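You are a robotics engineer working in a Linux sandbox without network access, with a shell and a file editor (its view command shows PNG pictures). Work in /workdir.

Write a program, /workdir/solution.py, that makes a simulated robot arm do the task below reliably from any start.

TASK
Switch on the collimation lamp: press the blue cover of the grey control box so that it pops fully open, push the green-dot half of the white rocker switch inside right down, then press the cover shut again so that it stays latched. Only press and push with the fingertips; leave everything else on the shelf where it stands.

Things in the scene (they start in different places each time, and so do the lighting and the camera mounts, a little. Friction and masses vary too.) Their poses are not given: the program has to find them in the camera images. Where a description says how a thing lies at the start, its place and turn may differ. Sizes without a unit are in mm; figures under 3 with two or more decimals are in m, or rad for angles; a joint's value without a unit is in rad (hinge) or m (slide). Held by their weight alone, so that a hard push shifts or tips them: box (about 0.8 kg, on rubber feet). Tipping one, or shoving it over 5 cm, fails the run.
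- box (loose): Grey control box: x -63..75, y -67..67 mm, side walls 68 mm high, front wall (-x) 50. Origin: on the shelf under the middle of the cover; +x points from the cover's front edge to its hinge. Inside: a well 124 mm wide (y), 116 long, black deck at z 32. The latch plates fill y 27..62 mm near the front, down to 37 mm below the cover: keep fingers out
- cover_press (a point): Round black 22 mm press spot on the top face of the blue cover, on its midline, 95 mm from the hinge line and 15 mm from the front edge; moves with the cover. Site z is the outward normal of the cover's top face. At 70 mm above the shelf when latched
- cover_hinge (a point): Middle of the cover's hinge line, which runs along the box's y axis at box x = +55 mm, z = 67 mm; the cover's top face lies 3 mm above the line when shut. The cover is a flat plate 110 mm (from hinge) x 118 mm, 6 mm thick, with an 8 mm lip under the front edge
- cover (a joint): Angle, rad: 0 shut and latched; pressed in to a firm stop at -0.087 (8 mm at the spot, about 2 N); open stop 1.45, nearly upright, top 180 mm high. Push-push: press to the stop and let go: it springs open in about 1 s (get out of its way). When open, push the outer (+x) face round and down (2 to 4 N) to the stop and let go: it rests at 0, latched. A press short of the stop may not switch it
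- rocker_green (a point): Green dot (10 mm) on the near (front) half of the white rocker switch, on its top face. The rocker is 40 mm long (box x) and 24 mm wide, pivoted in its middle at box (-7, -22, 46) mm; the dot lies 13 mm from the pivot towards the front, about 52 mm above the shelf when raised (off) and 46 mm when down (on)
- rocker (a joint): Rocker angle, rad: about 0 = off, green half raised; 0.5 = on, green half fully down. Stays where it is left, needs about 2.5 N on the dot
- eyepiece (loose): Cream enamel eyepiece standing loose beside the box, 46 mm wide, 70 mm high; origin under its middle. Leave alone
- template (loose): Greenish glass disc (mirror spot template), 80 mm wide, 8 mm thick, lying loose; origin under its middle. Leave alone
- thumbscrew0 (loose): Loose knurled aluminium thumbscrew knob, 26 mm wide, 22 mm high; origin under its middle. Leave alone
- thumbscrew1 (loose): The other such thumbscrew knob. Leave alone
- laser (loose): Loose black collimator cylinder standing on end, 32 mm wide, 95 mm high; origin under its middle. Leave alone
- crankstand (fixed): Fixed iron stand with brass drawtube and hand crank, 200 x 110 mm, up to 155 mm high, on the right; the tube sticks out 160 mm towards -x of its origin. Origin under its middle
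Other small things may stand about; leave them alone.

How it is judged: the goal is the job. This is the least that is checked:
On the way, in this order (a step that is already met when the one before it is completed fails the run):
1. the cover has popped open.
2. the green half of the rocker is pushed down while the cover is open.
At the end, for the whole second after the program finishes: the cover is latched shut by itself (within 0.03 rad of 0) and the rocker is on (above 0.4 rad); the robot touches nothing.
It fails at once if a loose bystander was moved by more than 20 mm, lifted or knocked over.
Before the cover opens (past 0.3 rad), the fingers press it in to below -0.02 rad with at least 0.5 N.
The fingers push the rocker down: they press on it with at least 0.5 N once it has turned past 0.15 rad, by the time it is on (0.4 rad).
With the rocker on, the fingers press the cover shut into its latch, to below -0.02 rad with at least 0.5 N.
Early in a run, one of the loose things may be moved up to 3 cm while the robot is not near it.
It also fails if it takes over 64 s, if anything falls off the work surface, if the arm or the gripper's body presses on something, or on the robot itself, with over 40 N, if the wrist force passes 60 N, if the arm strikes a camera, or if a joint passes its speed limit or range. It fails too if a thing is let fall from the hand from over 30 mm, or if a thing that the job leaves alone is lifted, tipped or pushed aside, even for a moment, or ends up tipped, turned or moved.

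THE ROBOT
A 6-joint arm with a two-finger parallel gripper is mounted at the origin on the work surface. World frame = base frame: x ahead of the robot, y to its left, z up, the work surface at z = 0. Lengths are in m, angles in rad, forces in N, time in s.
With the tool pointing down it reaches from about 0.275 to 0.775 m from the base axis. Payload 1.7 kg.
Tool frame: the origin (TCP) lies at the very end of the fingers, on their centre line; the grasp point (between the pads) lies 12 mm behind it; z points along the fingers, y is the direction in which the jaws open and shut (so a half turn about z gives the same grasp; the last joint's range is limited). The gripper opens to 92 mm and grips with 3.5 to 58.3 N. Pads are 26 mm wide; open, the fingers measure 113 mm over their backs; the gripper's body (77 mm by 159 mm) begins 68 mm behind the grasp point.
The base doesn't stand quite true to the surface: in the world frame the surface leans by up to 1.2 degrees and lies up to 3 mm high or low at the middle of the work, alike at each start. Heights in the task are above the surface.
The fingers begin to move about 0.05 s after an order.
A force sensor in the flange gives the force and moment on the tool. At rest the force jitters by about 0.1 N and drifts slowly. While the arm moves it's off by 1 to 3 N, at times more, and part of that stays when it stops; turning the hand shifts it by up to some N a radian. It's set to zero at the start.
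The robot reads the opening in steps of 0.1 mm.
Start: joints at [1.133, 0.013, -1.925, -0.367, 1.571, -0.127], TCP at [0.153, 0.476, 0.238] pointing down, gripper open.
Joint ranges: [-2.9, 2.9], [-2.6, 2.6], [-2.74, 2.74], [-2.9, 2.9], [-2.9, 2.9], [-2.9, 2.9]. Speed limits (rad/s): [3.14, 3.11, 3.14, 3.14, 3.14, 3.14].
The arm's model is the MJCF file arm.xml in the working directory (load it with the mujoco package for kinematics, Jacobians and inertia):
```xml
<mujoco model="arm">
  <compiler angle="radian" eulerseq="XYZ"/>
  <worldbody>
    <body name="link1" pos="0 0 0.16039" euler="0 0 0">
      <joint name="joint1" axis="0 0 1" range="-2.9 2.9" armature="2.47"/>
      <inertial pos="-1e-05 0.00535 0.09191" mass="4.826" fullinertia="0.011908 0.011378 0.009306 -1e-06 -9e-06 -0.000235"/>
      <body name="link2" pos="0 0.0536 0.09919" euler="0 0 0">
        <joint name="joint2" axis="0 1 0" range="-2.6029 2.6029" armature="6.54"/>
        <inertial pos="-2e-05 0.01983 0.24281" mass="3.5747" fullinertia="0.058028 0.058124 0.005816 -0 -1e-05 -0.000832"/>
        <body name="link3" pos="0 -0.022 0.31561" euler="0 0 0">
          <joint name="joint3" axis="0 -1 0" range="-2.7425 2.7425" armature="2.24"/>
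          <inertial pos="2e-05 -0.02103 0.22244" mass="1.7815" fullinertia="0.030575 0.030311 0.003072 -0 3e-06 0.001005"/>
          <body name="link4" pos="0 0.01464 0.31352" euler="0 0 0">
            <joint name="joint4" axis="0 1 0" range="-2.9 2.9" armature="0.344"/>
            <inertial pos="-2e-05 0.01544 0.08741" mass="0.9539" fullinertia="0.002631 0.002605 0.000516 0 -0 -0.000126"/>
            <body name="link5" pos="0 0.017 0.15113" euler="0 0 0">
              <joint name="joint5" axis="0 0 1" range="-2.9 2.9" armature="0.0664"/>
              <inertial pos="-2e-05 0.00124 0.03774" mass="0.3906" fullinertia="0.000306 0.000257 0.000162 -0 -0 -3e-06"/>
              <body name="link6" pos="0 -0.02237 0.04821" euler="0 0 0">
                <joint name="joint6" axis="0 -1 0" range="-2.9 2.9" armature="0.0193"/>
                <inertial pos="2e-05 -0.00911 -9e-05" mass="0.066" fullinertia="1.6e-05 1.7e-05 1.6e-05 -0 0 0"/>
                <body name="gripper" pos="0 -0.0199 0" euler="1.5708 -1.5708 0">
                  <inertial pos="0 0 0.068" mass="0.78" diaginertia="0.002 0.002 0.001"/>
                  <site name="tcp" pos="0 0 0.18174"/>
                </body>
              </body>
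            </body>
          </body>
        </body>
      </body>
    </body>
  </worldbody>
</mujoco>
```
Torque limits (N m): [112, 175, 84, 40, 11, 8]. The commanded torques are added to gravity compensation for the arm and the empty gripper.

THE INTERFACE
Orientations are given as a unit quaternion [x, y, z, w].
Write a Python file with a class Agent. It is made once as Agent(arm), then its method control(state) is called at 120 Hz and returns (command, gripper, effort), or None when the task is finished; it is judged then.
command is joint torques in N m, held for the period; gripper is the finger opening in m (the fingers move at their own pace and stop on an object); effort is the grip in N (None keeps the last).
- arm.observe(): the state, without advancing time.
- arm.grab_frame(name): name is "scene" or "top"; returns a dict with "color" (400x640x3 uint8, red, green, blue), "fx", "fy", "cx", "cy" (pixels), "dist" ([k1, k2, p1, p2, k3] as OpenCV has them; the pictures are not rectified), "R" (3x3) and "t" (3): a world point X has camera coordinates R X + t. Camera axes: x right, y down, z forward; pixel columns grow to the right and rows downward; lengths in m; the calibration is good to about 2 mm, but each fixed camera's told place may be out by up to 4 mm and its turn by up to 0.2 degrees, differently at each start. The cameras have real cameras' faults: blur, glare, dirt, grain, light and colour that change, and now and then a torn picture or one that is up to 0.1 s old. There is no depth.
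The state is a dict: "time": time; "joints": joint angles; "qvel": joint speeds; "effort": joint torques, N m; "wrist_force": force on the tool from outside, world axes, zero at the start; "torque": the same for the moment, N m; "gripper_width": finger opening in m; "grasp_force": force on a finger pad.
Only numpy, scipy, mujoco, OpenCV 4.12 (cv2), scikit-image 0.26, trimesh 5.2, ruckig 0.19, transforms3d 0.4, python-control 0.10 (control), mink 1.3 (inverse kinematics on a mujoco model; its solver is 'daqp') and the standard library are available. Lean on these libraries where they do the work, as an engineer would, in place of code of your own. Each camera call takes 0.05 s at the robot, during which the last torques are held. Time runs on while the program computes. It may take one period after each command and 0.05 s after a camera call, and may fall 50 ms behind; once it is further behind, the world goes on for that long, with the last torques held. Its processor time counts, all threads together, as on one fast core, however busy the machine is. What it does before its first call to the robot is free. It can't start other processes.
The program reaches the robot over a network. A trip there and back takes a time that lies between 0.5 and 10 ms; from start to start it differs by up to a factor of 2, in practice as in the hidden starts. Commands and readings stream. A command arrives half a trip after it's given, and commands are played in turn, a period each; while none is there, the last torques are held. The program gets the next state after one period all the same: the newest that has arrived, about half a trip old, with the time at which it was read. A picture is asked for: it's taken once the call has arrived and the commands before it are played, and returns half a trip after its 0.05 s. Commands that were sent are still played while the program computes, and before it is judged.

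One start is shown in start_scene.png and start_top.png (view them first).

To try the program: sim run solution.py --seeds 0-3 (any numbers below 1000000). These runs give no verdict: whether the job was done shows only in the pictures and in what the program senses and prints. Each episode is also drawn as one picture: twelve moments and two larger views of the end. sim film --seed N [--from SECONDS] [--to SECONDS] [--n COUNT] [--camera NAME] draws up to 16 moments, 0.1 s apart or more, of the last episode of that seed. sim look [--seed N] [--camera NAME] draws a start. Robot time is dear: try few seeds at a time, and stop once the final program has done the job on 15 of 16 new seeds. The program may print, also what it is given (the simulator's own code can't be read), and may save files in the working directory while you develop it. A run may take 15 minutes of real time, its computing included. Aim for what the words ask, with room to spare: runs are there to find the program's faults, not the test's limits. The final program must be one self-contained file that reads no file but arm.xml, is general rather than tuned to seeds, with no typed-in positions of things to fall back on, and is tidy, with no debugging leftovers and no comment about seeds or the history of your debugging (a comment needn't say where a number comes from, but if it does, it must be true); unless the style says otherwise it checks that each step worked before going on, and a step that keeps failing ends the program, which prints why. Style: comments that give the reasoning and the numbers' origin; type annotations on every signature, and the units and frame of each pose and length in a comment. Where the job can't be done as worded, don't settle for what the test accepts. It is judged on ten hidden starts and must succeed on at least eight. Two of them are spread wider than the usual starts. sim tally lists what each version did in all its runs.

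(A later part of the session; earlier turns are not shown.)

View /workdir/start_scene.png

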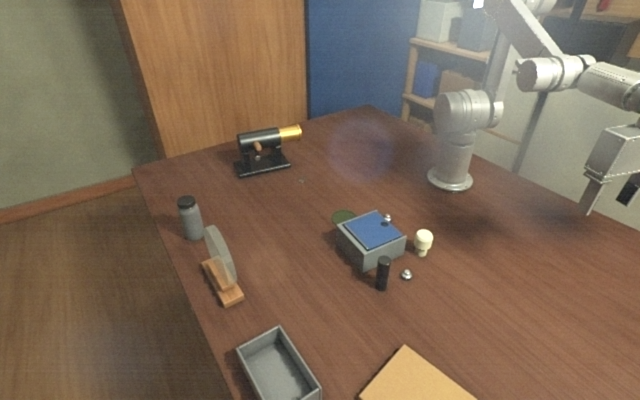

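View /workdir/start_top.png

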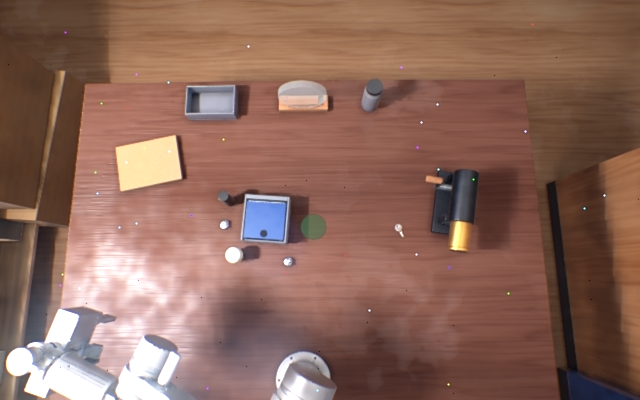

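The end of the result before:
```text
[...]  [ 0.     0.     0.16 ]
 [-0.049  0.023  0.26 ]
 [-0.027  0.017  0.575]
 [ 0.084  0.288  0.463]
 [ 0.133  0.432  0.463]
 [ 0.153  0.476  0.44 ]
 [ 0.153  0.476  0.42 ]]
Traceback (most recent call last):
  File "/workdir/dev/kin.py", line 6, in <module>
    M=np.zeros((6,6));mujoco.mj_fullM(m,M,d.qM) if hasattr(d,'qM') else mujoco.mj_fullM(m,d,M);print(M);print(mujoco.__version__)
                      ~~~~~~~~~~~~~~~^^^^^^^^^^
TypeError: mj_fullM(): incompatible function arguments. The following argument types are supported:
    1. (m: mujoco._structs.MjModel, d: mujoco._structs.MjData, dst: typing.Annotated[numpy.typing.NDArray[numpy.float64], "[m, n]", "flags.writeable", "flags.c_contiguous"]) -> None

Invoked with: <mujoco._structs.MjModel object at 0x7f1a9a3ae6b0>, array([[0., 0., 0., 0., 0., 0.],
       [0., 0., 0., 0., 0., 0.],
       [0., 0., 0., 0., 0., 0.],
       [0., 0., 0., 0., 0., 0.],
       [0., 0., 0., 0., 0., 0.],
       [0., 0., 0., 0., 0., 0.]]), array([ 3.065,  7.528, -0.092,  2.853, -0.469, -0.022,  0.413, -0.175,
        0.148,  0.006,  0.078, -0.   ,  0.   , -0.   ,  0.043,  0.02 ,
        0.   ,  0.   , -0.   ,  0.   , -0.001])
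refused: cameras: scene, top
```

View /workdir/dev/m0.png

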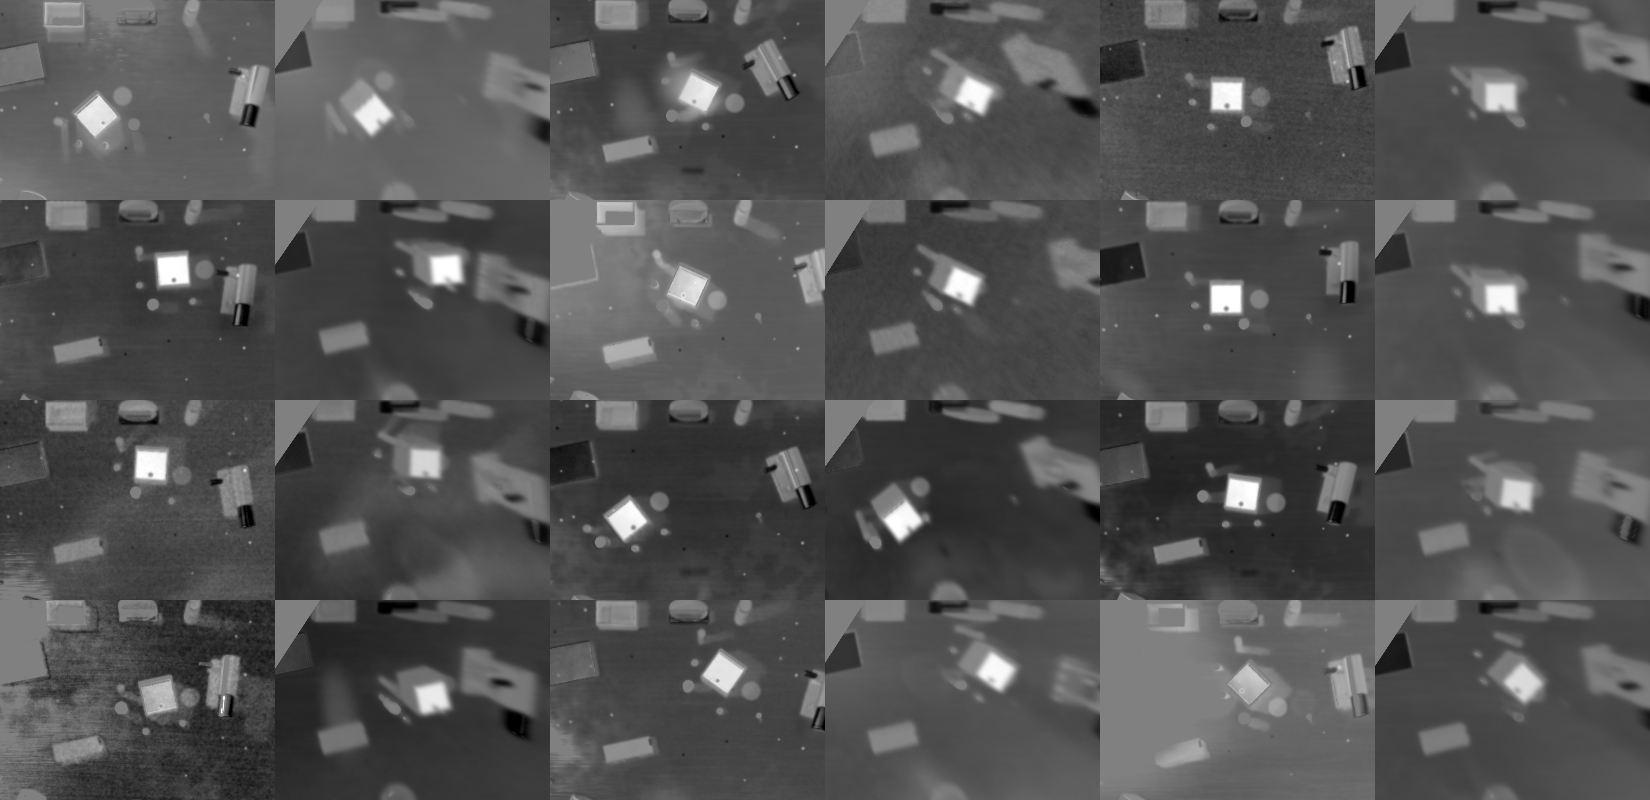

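```bash
cd /workdir; cat > solution.py <<'E'
"""Switch on the collimation lamp: pop the cover, push the rocker, latch the cover.

The shut fingers serve as one blunt stylus. The cameras give the box's place and turn,
touch gives its height, and every press ends on a force, not at a planned depth.

Units are m, rad, N and s throughout. Frames:
  world  the robot's base frame;
  box    origin on the shelf under the middle of the cover, +x towards the hinge, z up.
"""
from collections import deque
from dataclasses import dataclass, replace
from typing import Any, Callable, Generator

import cv2
import mink
import mujoco
import numpy as np
import ruckig
from scipy.optimize import least_squares
from scipy.spatial.transform import Rotation

Array = np.ndarray
Steps = Generator[None, None, Any]  # a piece of the job; it yields once per control period

DT = 1 / 120  # s, control period

# ---- The box, from the task's description (m, box frame; rad) ----
COVER_LENGTH, COVER_WIDTH, COVER_THICKNESS = 0.110, 0.118, 0.006
COVER_TOP = 0.070
HINGE = np.array([0.055, 0.0, 0.067])
SPOT = np.array([-0.040, 0.0, COVER_TOP])
SPOT_RADIUS = 0.011
GREEN_DOT_ON = np.array([-0.020, -0.022, 0.046])
OPEN_ANGLE, STOP_ANGLE = 1.45, -0.087
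TIP_HALF_WIDTH = 0.013  # m, along the tool's x axis: half of a 26 mm pad


class StepFailed(Exception):
    """A step keeps failing, or it is unsafe to go on; the message says why."""


@dataclass(frozen=True)
class Box:
    """The box's pose."""

    origin: Array  # m, world
    yaw: float  # rad about world z

    def world(self, points: Array) -> Array:
        """Box-frame points (m, shape (..., 3)) in the world frame (m)."""
        return self.origin + Rotation.from_euler("z", self.yaw).as_matrix().dot(
            np.asarray(points)[..., None])[..., 0].T if False else (
            self.origin + np.asarray(points) @ Rotation.from_euler("z", self.yaw).as_matrix().T)
E
cat > dev/vis.py <<'E'
from dataclasses import dataclass, replace
import cv2, numpy as np
from scipy.optimize import least_squares
from scipy.special import expit
from scipy.spatial.transform import Rotation
Array=np.ndarray
COVER_LENGTH, COVER_WIDTH, COVER_THICKNESS = 0.110, 0.118, 0.006
COVER_TOP = 0.070
HINGE = np.array([0.055, 0.0, 0.067])
SPOT = np.array([-0.040, 0.0, COVER_TOP])
SPOT_RADIUS = 0.011
class StepFailed(Exception): pass
#BEGIN
@dataclass(frozen=True)
class Box:
    """The box's pose."""

    origin: Array  # m, world
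    yaw: float  # rad, about world z

    def world(self, points: Array) -> Array:
        """Box-frame points (m, shape (..., 3)) in the world frame (m)."""
        return self.origin + np.asarray(points) @ Rotation.from_euler("z", self.yaw).as_matrix().T


# ------------------------------------------------------------------------------- vision


class View:
    """One camera's picture: the median of a few frames, against grain and torn frames."""

    def __init__(self, frames: list[dict]) -> None:
        last = frames[-1]
        self.rotation, self.shift = last["R"], last["t"]  # world to camera; shift in m
        self.position = -self.rotation.T @ self.shift  # m, world
        self.matrix = np.array([[last["fx"], 0, last["cx"]], [0, last["fy"], last["cy"]], [0, 0, 1]])
        self.distortion = last["dist"]
        a, b, c = (frame["color"] for frame in frames)
        colour = np.maximum(np.minimum(a, b), np.minimum(np.maximum(a, b), c)).astype(np.float32)
        # Blue less red stays clearly positive on the cover even under glare. Clipping at
        # zero makes the reddish shelf look like the grey box, so neither pulls on an edge.
        self.blueness = np.maximum(colour[..., 2] - colour[..., 0], 0)
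        self.brightness = cv2.cvtColor(colour, cv2.COLOR_RGB2GRAY)

    def project(self, points: Array) -> Array:
        """Pixels (column, row) of world points (m, shape (..., 3))."""
        pixels, _ = cv2.projectPoints(points.reshape(-1, 3), cv2.Rodrigues(self.rotation)[0],
                                      self.shift, self.matrix, self.distortion)
        return pixels.reshape(*points.shape[:-1], 2).astype(np.float32)

    def sample(self, image: Array, points: Array) -> Array:
        """The image's values at a grid of world points (m, shape (rows, columns, 3))."""
        return cv2.remap(image, self.project(points), None, cv2.INTER_LINEAR)


def cover_plane(xs: Array, ys: Array) -> Array:
    """A grid of points (m) at the shut cover's height, in the frame of xs and ys (m)."""
    return np.stack(np.meshgrid(xs, ys, [COVER_TOP], indexing="ij"), axis=-1)[:, :, 0]


def cover_pattern(x: Array, y: Array, yaw: float, blur: float) -> Array:
    """1 on the shut cover and 0 off it, at offsets x, y (m) from its middle.

    The cover is turned by yaw (rad) from the offsets' frame; blur (m) softens its edge.
    """
    along = np.abs(x * np.cos(yaw) + y * np.sin(yaw))
    across = np.abs(y * np.cos(yaw) - x * np.sin(yaw))
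    return expit((COVER_LENGTH / 2 - along) / blur) * expit((COVER_WIDTH / 2 - across) / blur)


def search_cover(views: list[View]) -> Box:
    """The best cover-sized blue square within reach; its yaw is open to quarter turns."""
    cell = 0.007  # m; coarse, but well within what fit_outline pulls in
    grid = cover_plane(np.arange(0.12, 0.88, cell), np.arange(-0.6, 0.6, cell))  # m, world
    # The geometric mean keeps only what both cameras put at this height, which drops
    # the blue things in the background.
    first, second = (view.sample(view.blueness, grid) + 5 for view in views)
    blue = np.sqrt(first * second)
    half = 13  # cells; the turned cover and a rim around it
    x, y = np.mgrid[-half:half + 1, -half:half + 1] * cell
    found = []
    for yaw in np.radians(np.arange(-45, 45, 10)):
        pattern = cover_pattern(x, y, yaw, cell / 2).astype(np.float32)
        _, score, _, (column, row) = cv2.minMaxLoc(cv2.matchTemplate(blue, pattern, cv2.TM_CCOEFF))
        found.append((score, Box(grid[row + half, column + half] * [1, 1, 0], yaw)))
    return max(found, key=lambda item: item[0])[1]


def fit_outline(view: View, guess: Box) -> tuple[Box, float]:
    """The pose that lays the shut cover on this view's blue patch, at the guess's height.

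    Also returns the correlation between model and picture (1 is perfect).
    """
    span = np.arange(-0.096, 0.097, 0.004)  # m, box frame; leaves room for a 3 cm shift
    grid = cover_plane(span, span)
    blue = view.sample(view.blueness, guess.world(grid)).ravel()
    x, y = grid[..., 0].ravel(), grid[..., 1].ravel()

    def misfit(p: Array) -> Array:
        """p: shift x, y (m, guess's frame), turn (rad), blur (m), contrast, background."""
        return p[4] * cover_pattern(x - p[0], y - p[1], p[2], p[3]) + p[5] - blue

    fit = least_squares(misfit, [0, 0, 0, 0.004, np.ptp(blue) + 1, 0], method="lm",
                        x_scale=[0.01, 0.01, 0.2, 0.003, 50, 50], ftol=1e-4, max_nfev=150)
    match = np.sqrt(max(0.0, 1 - np.var(fit.fun) / (np.var(blue) + 1))) if np.ptp(blue) > 10 else 0.0
    return Box(guess.world([*fit.x[:2], 0]), guess.yaw + fit.x[2]), match


def find_spot(view: View, box: Box) -> tuple[Array, float]:
    """The black spot (m, world) near where this pose puts it, and its correlation."""
    cell, half, slack = 0.001, 14, 8  # m; cells to the cover's front edge; cells searched
    span = np.arange(-half - slack, half + slack + 1) * cell
    grid = box.world(cover_plane(SPOT[0] + span, SPOT[1] + span))
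    radius = np.hypot(*np.mgrid[-half:half + 1, -half:half + 1]) * cell
    pattern = expit((radius - SPOT_RADIUS) / 0.0015).astype(np.float32)
    scores = cv2.matchTemplate(view.sample(view.brightness, grid), pattern, cv2.TM_CCOEFF_NORMED)
    _, score, _, (column, row) = cv2.minMaxLoc(scores)
    return grid[row + half, column + half], score
#END
E
cat > dev/tv.py <<'E'
from vis import *
import pickle,glob,time
cv2.setNumThreads(1)
np.set_printoptions(precision=1,suppress=True)
for p in sorted(glob.glob('data/cap*')):
    fr,st=pickle.load(open(p,'rb'))
    t0=time.process_time()
    vs=[View(fr[k::2][:3]) for k in range(2)]
    t1=time.process_time()
    g=search_cover(vs);t2=time.process_time()
    print('g',g.origin*1e3,round(np.degrees(g.yaw)))
    for v in vs:
        b,m=fit_outline(v,g)
        sp=[find_spot(v,replace(b,yaw=b.yaw+k*np.pi/2)) for k in range(4)]
        k=np.argmax([s[1] for s in sp]); b=replace(b,yaw=b.yaw+k*np.pi/2); b,m=fit_outline(v,b)
        print('  ',b.origin*1e3,'%.1f %.2f'%(np.degrees(b.yaw),m),[round(s[1],2) for s in sp],sp[k][0]*1e3,(sp[k][0]-b.world(SPOT))*1e3)
    print('   t %.3f %.3f %.3f'%(t1-t0,t2-t1,time.process_time()-t2))
E
cd dev; OMP_NUM_THREADS=1 OPENBLAS_NUM_THREADS=1 python tv.py
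```

```text
g [442. 163.   0.] 35
   [437.  164.1   0. ] 41.0 0.97 [0.97, 0.53, 0.76, -0.11] [409.9 140.5  70. ] [3.1 2.6 0. ]
   [444.2 161.2   0. ] 41.8 0.98 [0.96, 0.25, 0.4, 0.45] [410.8 132.6  70. ] [-3.6 -1.9  0. ]
   t 0.006 0.014 0.021
g [526. -47.   0.] -25
   [529.5 -42.3   0. ] -26.6 0.97 [0.98, 0.33, 0.44, 0.35] [495.6 -25.3  70. ] [ 1.8 -0.9  0. ]
   [523.5 -45.4   0. ] -25.5 0.99 [0.97, 0.62, 0.49, 0.3] [484.3 -32.2  70. ] [-3.1 -4.1  0. ]
   t 0.002 0.009 0.019
g [519.  44.   0.] -5
   [517.6  43.7   0. ] -1.1 0.98 [0.95, 0.49, 0.42, 0.22] [478.6  43.5  70. ] [ 1. -1.  0.]
   [515.9  51.1   0. ] 0.2 0.99 [0.92, 0.48, 0.35, 0.39] [472.9  46.9  70. ] [-3. -4.  0.]
   t 0.001 0.008 0.020
g [ 624. -138.    0.] 5
   [ 620.3 -140.7    0. ] 4.4 0.99 [0.97, 0.25, 0.39, 0.52] [ 582.5 -144.7   70. ] [ 2.1 -0.9  0. ]
   [ 625.1 -132.     0. ] 5.0 0.99 [0.97, 0.46, 0.45, 0.37] [ 582.7 -140.7   70. ] [-2.6 -5.2  0. ]
   t 0.001 0.008 0.020
g [561.   2.   0.] -25
   [551.3   1.    0. ] -23.8 0.94 [0.97, 0.28, 0.4, 0.32] [520.5  17.8  70. ] [5.8 0.6 0. ]
   [560.8   2.    0. ] -23.2 0.99 [0.98, 0.46, -0.07, 0.35] [520.2  14.   70. ] [-3.8 -3.8  0. ]
   t 0.001 0.008 0.022
g [505.  44.   0.] 5
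   [506.6  47.1   0. ] 0.2 0.99 [0.98, -0.03, 0.42, 0.2] [467.6  47.   70. ] [ 1. -0. -0.]
   [508.4  48.2   0. ] 1.7 0.99 [0.95, 0.5, 0.49, 0.39] [465.5  43.   70. ] [-2.9 -4.1 -0. ]
   t 0.001 0.008 0.021
g [645. -54.   0.] -5
   [640.4 -52.5   0. ] -3.6 0.99 [0.98, 0.16, 0.34, 0.36] [603.5 -51.2  70. ] [ 3.  -1.2  0. ]
   [649.5 -48.5   0. ] -2.5 0.98 [0.97, 0.44, 0.37, 0.53] [608.4 -49.7  70. ] [-1.1 -2.9 -0. ]
   t 0.001 0.007 0.020
g [421. 240.   0.] 35
   [422.2 242.5   0. ] 37.7 0.98 [0.98, 0.58, 0.44, 0.45] [392.2 219.3  70. ] [1.6 1.3 0. ]
   [421.2 242.1   0. ] 38.4 0.98 [0.98, 0.24, 0.43, 0.58] [386.7 214.8  70. ] [-3.2 -2.5 -0. ]
   t 0.001 0.008 0.019
g [526. -19.   0.] -5
   [524.  -17.9   0. ] -8.3 0.99 [0.98, 0.42, 0.39, 0.01] [486.4 -12.5  70. ] [ 2.  -0.3  0. ]
   [525.5 -14.6   0. ] -7.8 0.99 [0.95, 0.5, 0.16, 0.37] [484.4 -13.   70. ] [-1.5 -3.8  0. ]
   t 0.001 0.008 0.020
g [512. -82.   0.] 15
   [510.7 -84.9   0. ] 12.7 0.96 [0.94, 0.34, 0.43, 0.23] [477.6 -92.5  70. ] [5.9 1.1 0. ]
   [511.8 -77.1   0. ] 13.2 0.98 [0.91, 0.44, 0.39, 0.31] [471.6 -89.6  70. ] [-1.3 -3.4  0. ]
   t 0.001 0.008 0.022
g [ 610. -138.    0.] -35
   [ 609.3 -140.5    0. ] -35.6 0.98 [0.98, 0.24, 0.44, 0.49] [ 580.1 -119.6   70. ] [ 3.3 -2.4  0. ]
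   [ 617.3 -131.2    0. ] -34.1 0.99 [0.97, 0.41, 0.38, 0.46] [ 581.7 -114.3   70. ] [-2.5 -5.5  0. ]
   t 0.002 0.008 0.021
g [568. -40.   0.] -45
   [563.9 -41.3   0. ] -45.2 0.88 [0.96, 0.11, 0.53, 0.28] [538.5 -15.8  70. ] [ 2.7 -3.   0. ]
   [571.6 -40.9   0. ] -43.8 0.99 [0.98, 0.55, 0.47, 0.63] [540.7 -18.2  70. ] [-2. -5.  0.]
   t 0.001 0.008 0.028
```

```bash
cd /workdir; cat > dev/head.py <<'E'
"""Switch on the collimation lamp: pop the cover, push the rocker, latch the cover.

The shut fingers serve as one blunt stylus. The cameras give the box's place and turn,
touch gives its height, and every press ends on a force, not at a planned depth.

Units are m, rad, N and s throughout. Frames:
  world  the robot's base frame;
  box    origin on the shelf under the middle of the cover, +x towards the hinge, z up.
"""
from collections import deque
from dataclasses import dataclass, replace
from typing import Any, Callable, Generator

import cv2
import mink
import mujoco
import numpy as np
import ruckig
from scipy.optimize import least_squares
from scipy.spatial.transform import Rotation
from scipy.special import expit

Array = np.ndarray
Steps = Generator[None, None, Any]  # a piece of the job; it yields once per control period

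DT = 1 / 120  # s, the control period

# From the task's description. Lengths and points: m, box frame. Angles: rad.
COVER_LENGTH, COVER_WIDTH, COVER_THICKNESS = 0.110, 0.118, 0.006
COVER_TOP = 0.070
HINGE = np.array([0.055, 0.0, 0.067])
SPOT = np.array([-0.040, 0.0, COVER_TOP])
SPOT_RADIUS = 0.011
GREEN_DOT_ON = np.array([-0.020, -0.022, 0.046])
OPEN_ANGLE, STOP_ANGLE = 1.45, -0.087

# The hand leans back from the hinge, so that one edge of the fingertips, the "nose", does
# all the pressing. All hand positions below are positions of the nose.
NOSE = np.array([-0.013, 0.0, 0.0])  # m, tool frame: half of a pad's 26 mm
LEAN = np.radians(20)
PRESS_RADIUS = 0.095
PRESS_FORCE = 6.0


class StepFailed(Exception):
    """A step keeps failing, or it is unsafe to go on; the message says why."""


E
cat > dev/tail.py <<'E'


def on_cover(angle: float, radius: float) -> Array:
    """The point (m, box frame) of the outer face's midline, radius (m) from the hinge."""
    return HINGE + Rotation.from_euler("y", angle).apply([-radius, 0, COVER_TOP - HINGE[2]])


@dataclass(frozen=True)
class Sighting:
    """The shut cover as one camera sees it, that camera's calibration error included."""

    camera: Array  # m, world
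    outline: Box
    spot: Array  # m, world, at the nominal height
    blueness: float  # the cover's level in View.blueness


def sight_cover(view: View, guess: Box) -> Sighting | None:
    """The shut cover near the guess, or None if this view doesn't show it clearly."""
    outline, _ = fit_outline(view, guess)
    # The cover is nearly square; only the spot tells which edge is the front.
    turns = [replace(outline, yaw=outline.yaw + k * np.pi / 2) for k in (0, 1, -1, 2)]
    outline, match = fit_outline(view, max(turns, key=lambda box: find_spot(view, box)[1]))
    spot, spot_match = find_spot(view, outline)
    if match < 0.75 or spot_match < 0.8:
        return None
    middle = np.linspace(-0.025, 0.025, 5)  # m, box frame
    level = np.median(view.sample(view.blueness, outline.world(cover_plane(middle, middle))))
    return Sighting(view.position, outline, spot, float(level))


def fuse(sightings: list[Sighting], shelf: float, shelf_error: float) -> Box:
    """The box pose from the rays to the spot and the shelf's height (m, world; +- error)."""
    ray_error = 0.003  # m; about what 4 mm and 0.2 degrees at most amount to at this range

    def misfit(spot: Array) -> Array:
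        """Weighted distances of a spot position (m, world) from the rays and the height."""
        rays = [np.cross(spot - s.camera, s.spot - s.camera) / np.linalg.norm(s.spot - s.camera)
                for s in sightings]
        return np.append(np.ravel(rays) / ray_error, (spot[2] - COVER_TOP - shelf) / shelf_error)

    spot = least_squares(misfit, sightings[0].spot, method="lm").x
    yaw = float(np.angle(sum(np.exp(1j * s.outline.yaw) for s in sightings)))
    return Box(Box(spot, yaw).world(-SPOT), yaw)


def cover_angle(view: View, shut: Sighting) -> float:
    """The cover's angle (rad), from its blue silhouette; `shut` is from the same camera."""
    angles = np.linspace(0, OPEN_ANGLE, 21)
    plate = np.array([[x, y, z] for x in (-COVER_LENGTH, 0)
                      for y in (-COVER_WIDTH / 2, COVER_WIDTH / 2)
                      for z in (-COVER_THICKNESS / 2, COVER_THICKNESS / 2)])  # m, from the hinge
    corners = view.project(shut.outline.world(
        [HINGE + Rotation.from_euler("y", angle).apply(plate) for angle in angles]))
    left, top, width, height = cv2.boundingRect(corners.reshape(-1, 2))
    # A face in shade is less blue than the top was, so the ramp ends well below that level.
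    seen = cv2.getRectSubPix(view.blueness, (width, height),
                             (left + (width - 1) / 2, top + (height - 1) / 2))
    seen = np.clip((seen / shut.blueness - 0.25) / 0.35, 0, 1)
    errors = []
    for pixels in corners:
        drawn = np.zeros_like(seen)
        cv2.fillConvexPoly(drawn, cv2.convexHull(np.rint(pixels - [left, top]).astype(np.int32)), 1)
        errors.append(np.sum((cv2.GaussianBlur(drawn, (0, 0), 1.5) - seen) ** 2))
    return float(angles[np.argmin(errors)])


# ------------------------------------------------------------------------------- motion


def hand_pose(box: Box, nose: Array, lean: float = LEAN) -> Array:
    """A hand pose from the nose's place (m, box frame) and the lean (rad).

    A hand pose is [x, y, z of the nose (m, world), yaw (rad, world), lean (rad)].
    """
    return np.array([*box.world(nose), box.yaw, lean])


class Hand:
    """Makes the nose follow a hand pose (see hand_pose) by joint torques."""

    BANDWIDTH = 18.0  # rad/s; leaves phase margin with some 20 ms of delay in the loop

    def __init__(self) -> None:
        self.model = mujoco.MjModel.from_xml_path("arm.xml")
        self.model.opt.gravity[:] = 0  # the robot compensates gravity itself
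        self.data = mujoco.MjData(self.model)
        self.plan = mink.Configuration(self.model)
        self.task = mink.FrameTask("tcp", "site", position_cost=1.0, orientation_cost=0.3)
        self.limits = [mink.ConfigurationLimit(self.model, min_distance_from_limits=0.1)]
        self.plan_speed = np.zeros(6)  # rad/s
        self.integral = np.zeros(6)  # rad s
        self.forces: deque[Array] = deque(maxlen=4)  # N, world
        self.state: dict = {}
        self.nose = np.zeros(3)  # m, world, measured
        self.target = np.zeros(5)  # hand pose

    @property
    def force(self) -> Array:
        """The lightly smoothed force on the hand (N, world)."""
        return np.mean(self.forces, axis=0)

    def sense(self, state: dict) -> None:
        """Takes in a new reading; the first one also sets the pose to hold."""
        first, self.state = not self.state, state
        self.forces.append(np.array(state["wrist_force"]))
        self.data.qpos[:], self.data.qvel[:] = state["joints"], state["qvel"]
        mujoco.mj_forward(self.model, self.data)
        tcp = self.data.site("tcp")
        axes = tcp.xmat.reshape(3, 3)
        self.nose = tcp.xpos + axes @ NOSE
        if first:
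            self.plan.update(self.data.qpos)
            self.target = np.array([*self.nose, np.arctan2(axes[1, 0], axes[0, 0]), 0])

    def torques(self) -> Array:
        """Computed-torque control (N m) towards self.target."""
        yaw, lean = self.target[3:]
        turn = Rotation.from_euler("ZYX", [yaw, -lean, np.pi])
        self.task.set_target(mink.SE3.from_rotation_and_translation(
            mink.SO3(turn.as_quat(scalar_first=True)), self.target[:3] - turn.apply(NOSE)))
        speed = mink.solve_ik(self.plan, [self.task], DT, "daqp", damping=1e-5, limits=self.limits)
        if np.abs(speed).max() > 2.5:  # rad/s; the joints' limit is 3.1
            raise StepFailed("the path runs too close to the end of the arm's reach")
        acceleration, self.plan_speed = (speed - self.plan_speed) / DT, speed
        error = self.plan.q - self.data.qpos
        self.plan.integrate_inplace(speed, DT)
        self.integral = np.clip(self.integral + error * DT, -0.005, 0.005)
        w = self.BANDWIDTH
        wanted = acceleration + 1.7 * w * (speed - self.data.qvel) + w ** 2 * (error + 3 * self.integral)
        torques = np.zeros(6)
        mujoco.mj_mulM(self.model, self.data, torques, wanted)
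        return torques + self.data.qfrc_bias

    def wait(self, duration: float) -> Steps:
        """Holds the pose for duration (s)."""
        for _ in range(round(duration / DT)):
            yield

    def follow(self, path: Callable[[float], Array], length: float, speed: float,
               acceleration: float = 0.8, force_limit: float = 15.0) -> Steps:
        """Runs smoothly along path(0..1), hand poses over length (m); m/s, m/s^2, N."""
        move = ruckig.InputParameter(1)
        move.target_position = [length]
        move.max_velocity, move.max_acceleration = [speed], [acceleration]
        move.max_jerk = [8 * acceleration]
        profile = ruckig.Trajectory(1)
        ruckig.Ruckig(1).calculate(move, profile)
        tare = self.force
        for time in np.arange(DT, profile.duration + DT, DT):
            self.target = path(profile.at_time(min(time, profile.duration))[0][0] / length)
            yield
            if np.linalg.norm(self.force - tare) > force_limit:
                raise StepFailed(f"the hand met something at {self.nose.round(3)} m")

    def move(self, goal: Array, speed: float = 0.25, acceleration: float = 0.8) -> Steps:
        """Goes straight to a hand pose (m/s, m/s^2)."""
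        start = self.target
        # A radian of turn counts as 0.25 m, about the distance from wrist to nose.
        length = max(np.linalg.norm((goal - start) * [1, 1, 1, 0.25, 0.25]), 1e-4)
        yield from self.follow(lambda s: start + s * (goal - start), length, speed, acceleration)

    def press(self, floor: float) -> Steps:
        """Creeps down until something firm stops the nose, but not below floor (m, world z).

        Returns the nose's height there (m, world), or None if it met nothing firm.
        """
        speed, ramp = 0.015, 0.15  # m/s, s
        elapsed, tare = 0.0, self.force[2]
        while self.force[2] - tare < PRESS_FORCE:
            if self.target[2] < floor:
                return None
            elapsed += DT
            self.target = self.target - [0, 0, speed * min(elapsed / ramp, 1) * DT, 0, 0]
            yield
        yield from self.wait(0.2)
        return float(self.nose[2])


# ------------------------------------------------------------------------------ the job


class Agent:
    """Runs the job as one generator, a step of it in each control period."""

    def __init__(self, arm: Any) -> None:
        cv2.setNumThreads(1)
        self.arm = arm
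        self.hand = Hand()
        self.job = self.run()

    def control(self, state: dict) -> tuple[Array, float, float] | None:
        self.hand.sense(state)
        try:
            next(self.job)
            return self.hand.torques(), 0.0, 20.0
        except StopIteration:
            return None
        except StepFailed as failure:
            print(f"Stopped: {failure}")
            return None

    def look(self, camera: str) -> Steps:
        frames = []
        for _ in range(3):
            yield from self.hand.wait(0.05)
            frames.append(self.arm.grab_frame(camera))
        yield from self.hand.wait(0.05)
        return View(frames)

    def run(self) -> Steps:
        hand = self.hand
        home = hand.target
        yield from hand.wait(0.3)
        scene = yield from self.look("scene")
        top = yield from self.look("top")
        guess = search_cover([scene, top])
        S = []
        for view in (scene, top):
            yield from hand.wait(0.05)
            S.append(sight_cover(view, guess))
        box = fuse(S, 0, 0.004)
        print(box, S)
        above = on_cover(0, PRESS_RADIUS)
        yield from hand.move(hand_pose(box, [above[0], 0, 0.22]), 0.3)
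        yield from hand.move(hand_pose(box, above + [0, 0, 0.04]))
        yield from hand.wait(0.2)
        view = yield from self.look("scene")
        print(sight_cover(view, S[0].outline), cover_angle(view, S[0]))
        yield from hand.move(hand_pose(box, above + [0, 0, 0.015]))
        stop = on_cover(STOP_ANGLE, PRESS_RADIUS)
        z = yield from hand.press(box.origin[2] + stop[2] - 0.012)
        print("stop", z, z - stop[2], hand.state["time"])
        box = fuse(S, z - stop[2], 0.0005)
        print(box)
        clear = np.array([-0.09, 0, 0.125])
        yield from hand.move(hand_pose(box, clear), 0.4, 2.5)
        yield from hand.wait(1.2)
        view = yield from self.look("scene")
        print("angle", cover_angle(view, S[0]))
        dot = GREEN_DOT_ON - [0.003, 0, 0]
        yield from hand.move(hand_pose(box, [dot[0], dot[1], 0.11]))
        yield from hand.move(hand_pose(box, dot + [0, 0, 0.018]))
        z = yield from hand.press(box.origin[2] + dot[2] - 0.008)
        print("rocker", z and z - box.origin[2], hand.state["time"])
        yield from hand.move(hand_pose(box, [dot[0], dot[1], 0.11]))
        view = yield from self.look("scene")
        yield from hand.move(hand_pose(box, [-0.02, 0, 0.21]))
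        behind = on_cover(1.7, PRESS_RADIUS)
        yield from hand.move(hand_pose(box, [behind[0], 0, 0.21], 0))
        yield from hand.move(hand_pose(box, behind, 0))
        a0, a1 = 1.7, 0.12
        yield from hand.follow(lambda s: hand_pose(box, on_cover(a0 + s * (a1 - a0), PRESS_RADIUS), LEAN * s * s * (3 - 2 * s)),
                               (a0 - a1) * PRESS_RADIUS, 0.05, 0.3, 10)
        z = yield from hand.press(box.origin[2] + stop[2] - 0.005)
        print("latch", z and z - box.origin[2], hand.state["time"])
        yield from hand.move(hand_pose(box, above + [0, 0, 0.015]), 0.05)
        yield from hand.move(hand_pose(box, clear))
        yield from hand.wait(0.5)
        view = yield from self.look("scene")
        print("angle", cover_angle(view, S[0]), sight_cover(view, S[0].outline))
E
(cat dev/head.py; sed -n '/#BEGIN/,/#END/p' dev/vis.py | grep -v '^#BEGIN\|^#END'; cat dev/tail.py) > solution.py
cat > dev/wrap.py <<'E'

import pickle as _p, time as _t, os as _o
_A=Agent
class _Arm:
    def __init__(s,a,fr): s.a=a; s.fr=fr; s.t=0
    def observe(s): return s.a.observe()
    def grab_frame(s,n):
        f=s.a.grab_frame(n); s.fr.append(dict(f,name=n,time=s.t)); return f
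class Agent(_A):
    def __init__(s,arm):
        s.fr=[]; s.log=[]; super().__init__(_Arm(arm,s.fr))
    def control(s,st):
        s.arm.t=st['time']; t0=_t.process_time()
        r=super().control(st); h=s.hand
        s.log.append(dict(st,nose=h.nose.copy(),target=h.target.copy(),plan=h.plan.q.copy(),ps=h.plan_speed.copy(),tau=np.zeros(6) if r is None else r[0],cpu=_t.process_time()-t0))
        if r is None:
            n=f'/workdir/dev/data/run_{_t.time_ns()}.pkl'; print(n)
            _p.dump((s.fr,{k:np.array([l[k] for l in s.log]) for k in s.log[0]}),open(n,'wb'))
        return r
E
cat solution.py dev/wrap.py > dev/logged.py; sim run dev/logged.py --seeds 0
```

```text
seed 0: stopped at 5.52 s: the program stopped with an error, or used up its computing time (5.52 s)
  peaks (forces smoothed over 0.04 s; joint_speed as a share of its limit): {'wrist_N': 2.16, 'joint_speed': 0.34}
  printed:
    Traceback (most recent call last):
      File "/workdir/dev/logged.py", line 428, in control
        r=super().control(st); h=s.hand
      File "/workdir/dev/logged.py", line 348, in control
        next(self.job)
        ~~~~^^^^^^^^^^
      File "/workdir/dev/logged.py", line 383, in run
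        yield from hand.move(hand_pose(box, above + [0, 0, 0.015]))
      File "/workdir/dev/logged.py", line 314, in move
        yield from self.follow(lambda s: start + s * (goal - start), length, speed, acceleration)
      File "/workdir/dev/logged.py", line 301, in follow
        ruckig.Ruckig(1).calculate(move, profile)
        ~~~~~~~~~~~~~~~~~~~~~~~~~~^^^^^^^^^^^^^^^
    ruckig.RuckigError: 
    [ruckig] error in step 1, dof: 0 input: 
    inp.current_position = [0]
    inp.current_velocity = [0]
    inp.current_acceleration = [0]
    inp.target_position = [0.02500000000000004]
    inp.target_velocity = [0]
    inp.target_acceleration = [0]
    inp.max_velocity = [0.25]
    inp.max_acceleration = [0.8]
    inp.max_jerk = [6.4]
    inp.max_position = [inf]
    inp.min_position = [-inf]
    
    Box(origin=array([ 0.52799618, -0.04297494,  0.00419372]), yaw=-0.455446567278149) [Sighting(camera=array([0.99717742, 0.62756505, 0.73030262]), outline=Box(origin=array([ 0.52332957, -0.04543214,  0.        ]), yaw=np.float64(-0.44690527754724535)), spot=array([ 0.48462752, -0.03132004,  0.07      ]), blueness=123.205078125), Sighting(camera=array([ 0.3116251 , -0.08293995,  1.19273475]), outline=Box(origin=array([ 0.52950964, -0.04231551,  0.        ]), yaw=np.float64(-0.46398785700905254)), spot=array([ 0.49552719, -0.02530983,  0.07      ]), blueness=100.732421875)]
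    Sighting(camera=array([0.99717742, 0.62756505, 0.73030262]), outline=Box(origin=array([ 0.52455521, -0.0450452 ,  0.        ]), yaw=np.float64(-0.43907843795655377)), spot=array([ 0.48441364, -0.03171649,  0.07      ]), blueness=120.34375) 0.0725
seed 0 drawn, picture: /workdir/pics/film_13_0.png
1 run
```

```bash
cd /workdir; sed -i 's/\[8 \* acceleration\]/[7 * acceleration]/' solution.py; cat solution.py dev/wrap.py > dev/logged.py; sim run dev/logged.py --seeds 0
cat > dev/plot.py <<'E'
import pickle,glob,sys,numpy as np
import matplotlib; matplotlib.use('Agg'); import matplotlib.pyplot as plt
p=sys.argv[1] if len(sys.argv)>1 else sorted(glob.glob('/workdir/dev/data/run*'))[-1]
fr,L=pickle.load(open(p,'rb'));t=L['time']
f,a=plt.subplots(5,1,figsize=(18,13),sharex=True)
a[0].plot(t,L['nose'][:,2]*1e3);a[1].plot(t,(L['nose']-L['target'][:,:3])*1e3);a[2].plot(t,L['wrist_force']);a[3].plot(t,L['tau']);a[4].plot(t,(L['plan']-L['joints'])*1e3)
for x in a:x.grid()
plt.tight_layout();plt.savefig('/workdir/dev/p.png');print(np.median(L['cpu']),np.sort(L['cpu'])[-15:])
E
python dev/plot.py
```

```text
seed 0: ran (25.39 s)
  peaks (forces smoothed over 0.04 s; joint_speed as a share of its limit): {'wrist_N': 9.91, 'joint_speed': 0.44}
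  printed:
    Box(origin=array([ 0.52799618, -0.04297494,  0.00419372]), yaw=-0.455446567278149) [Sighting(camera=array([0.99717742, 0.62756505, 0.73030262]), outline=Box(origin=array([ 0.52332957, -0.04543214,  0.        ]), yaw=np.float64(-0.44690527754724535)), spot=array([ 0.48462752, -0.03132004,  0.07      ]), blueness=123.205078125), Sighting(camera=array([ 0.3116251 , -0.08293995,  1.19273475]), outline=Box(origin=array([ 0.52950964, -0.04231551,  0.        ]), yaw=np.float64(-0.46398785700905254)), spot=array([ 0.49552719, -0.02530983,  0.07      ]), blueness=100.732421875)]
    Sighting(camera=array([0.99717742, 0.62756505, 0.73030262]), outline=Box(origin=array([ 0.52473782, -0.04456397,  0.        ]), yaw=np.float64(-0.4331222378237268)), spot=array([ 0.48451758, -0.03147459,  0.07      ]), blueness=121.4375) 0.0725
    stop 0.06205845450572385 0.00032437849393152085 8.2083
    Box(origin=array([ 5.27544411e-01, -4.38362996e-02,  4.47152623e-04]), yaw=-0.455446567278149)
    angle 1.45
    rocker 0.04527950527105969 13.25
    latch 0.06139549924057342 21.825
    angle 0.0725 Sighting(camera=array([0.99717742, 0.62756505, 0.73030262]), outline=Box(origin=array([ 0.52438886, -0.04556962,  0.        ]), yaw=np.float64(-0.4537809186801583)), spot=array([ 0.48534639, -0.03209056,  0.07      ]), blueness=123.421875)
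    /workdir/dev/data/run_1799218648509967954.pkl
seed 0 drawn, picture: /workdir/pics/film_14_0.png
1 run
0.0 [0.00188051 0.00211662 0.00224039 0.00275121 0.00286787 0.00311922
 0.00332626 0.00361338 0.00414608 0.00465288 0.00897021 0.01018529
 0.01042137 0.01096577 0.0115495 ]
```

View /workdir/pics/film_14_0.png

View /workdir/dev/p.png

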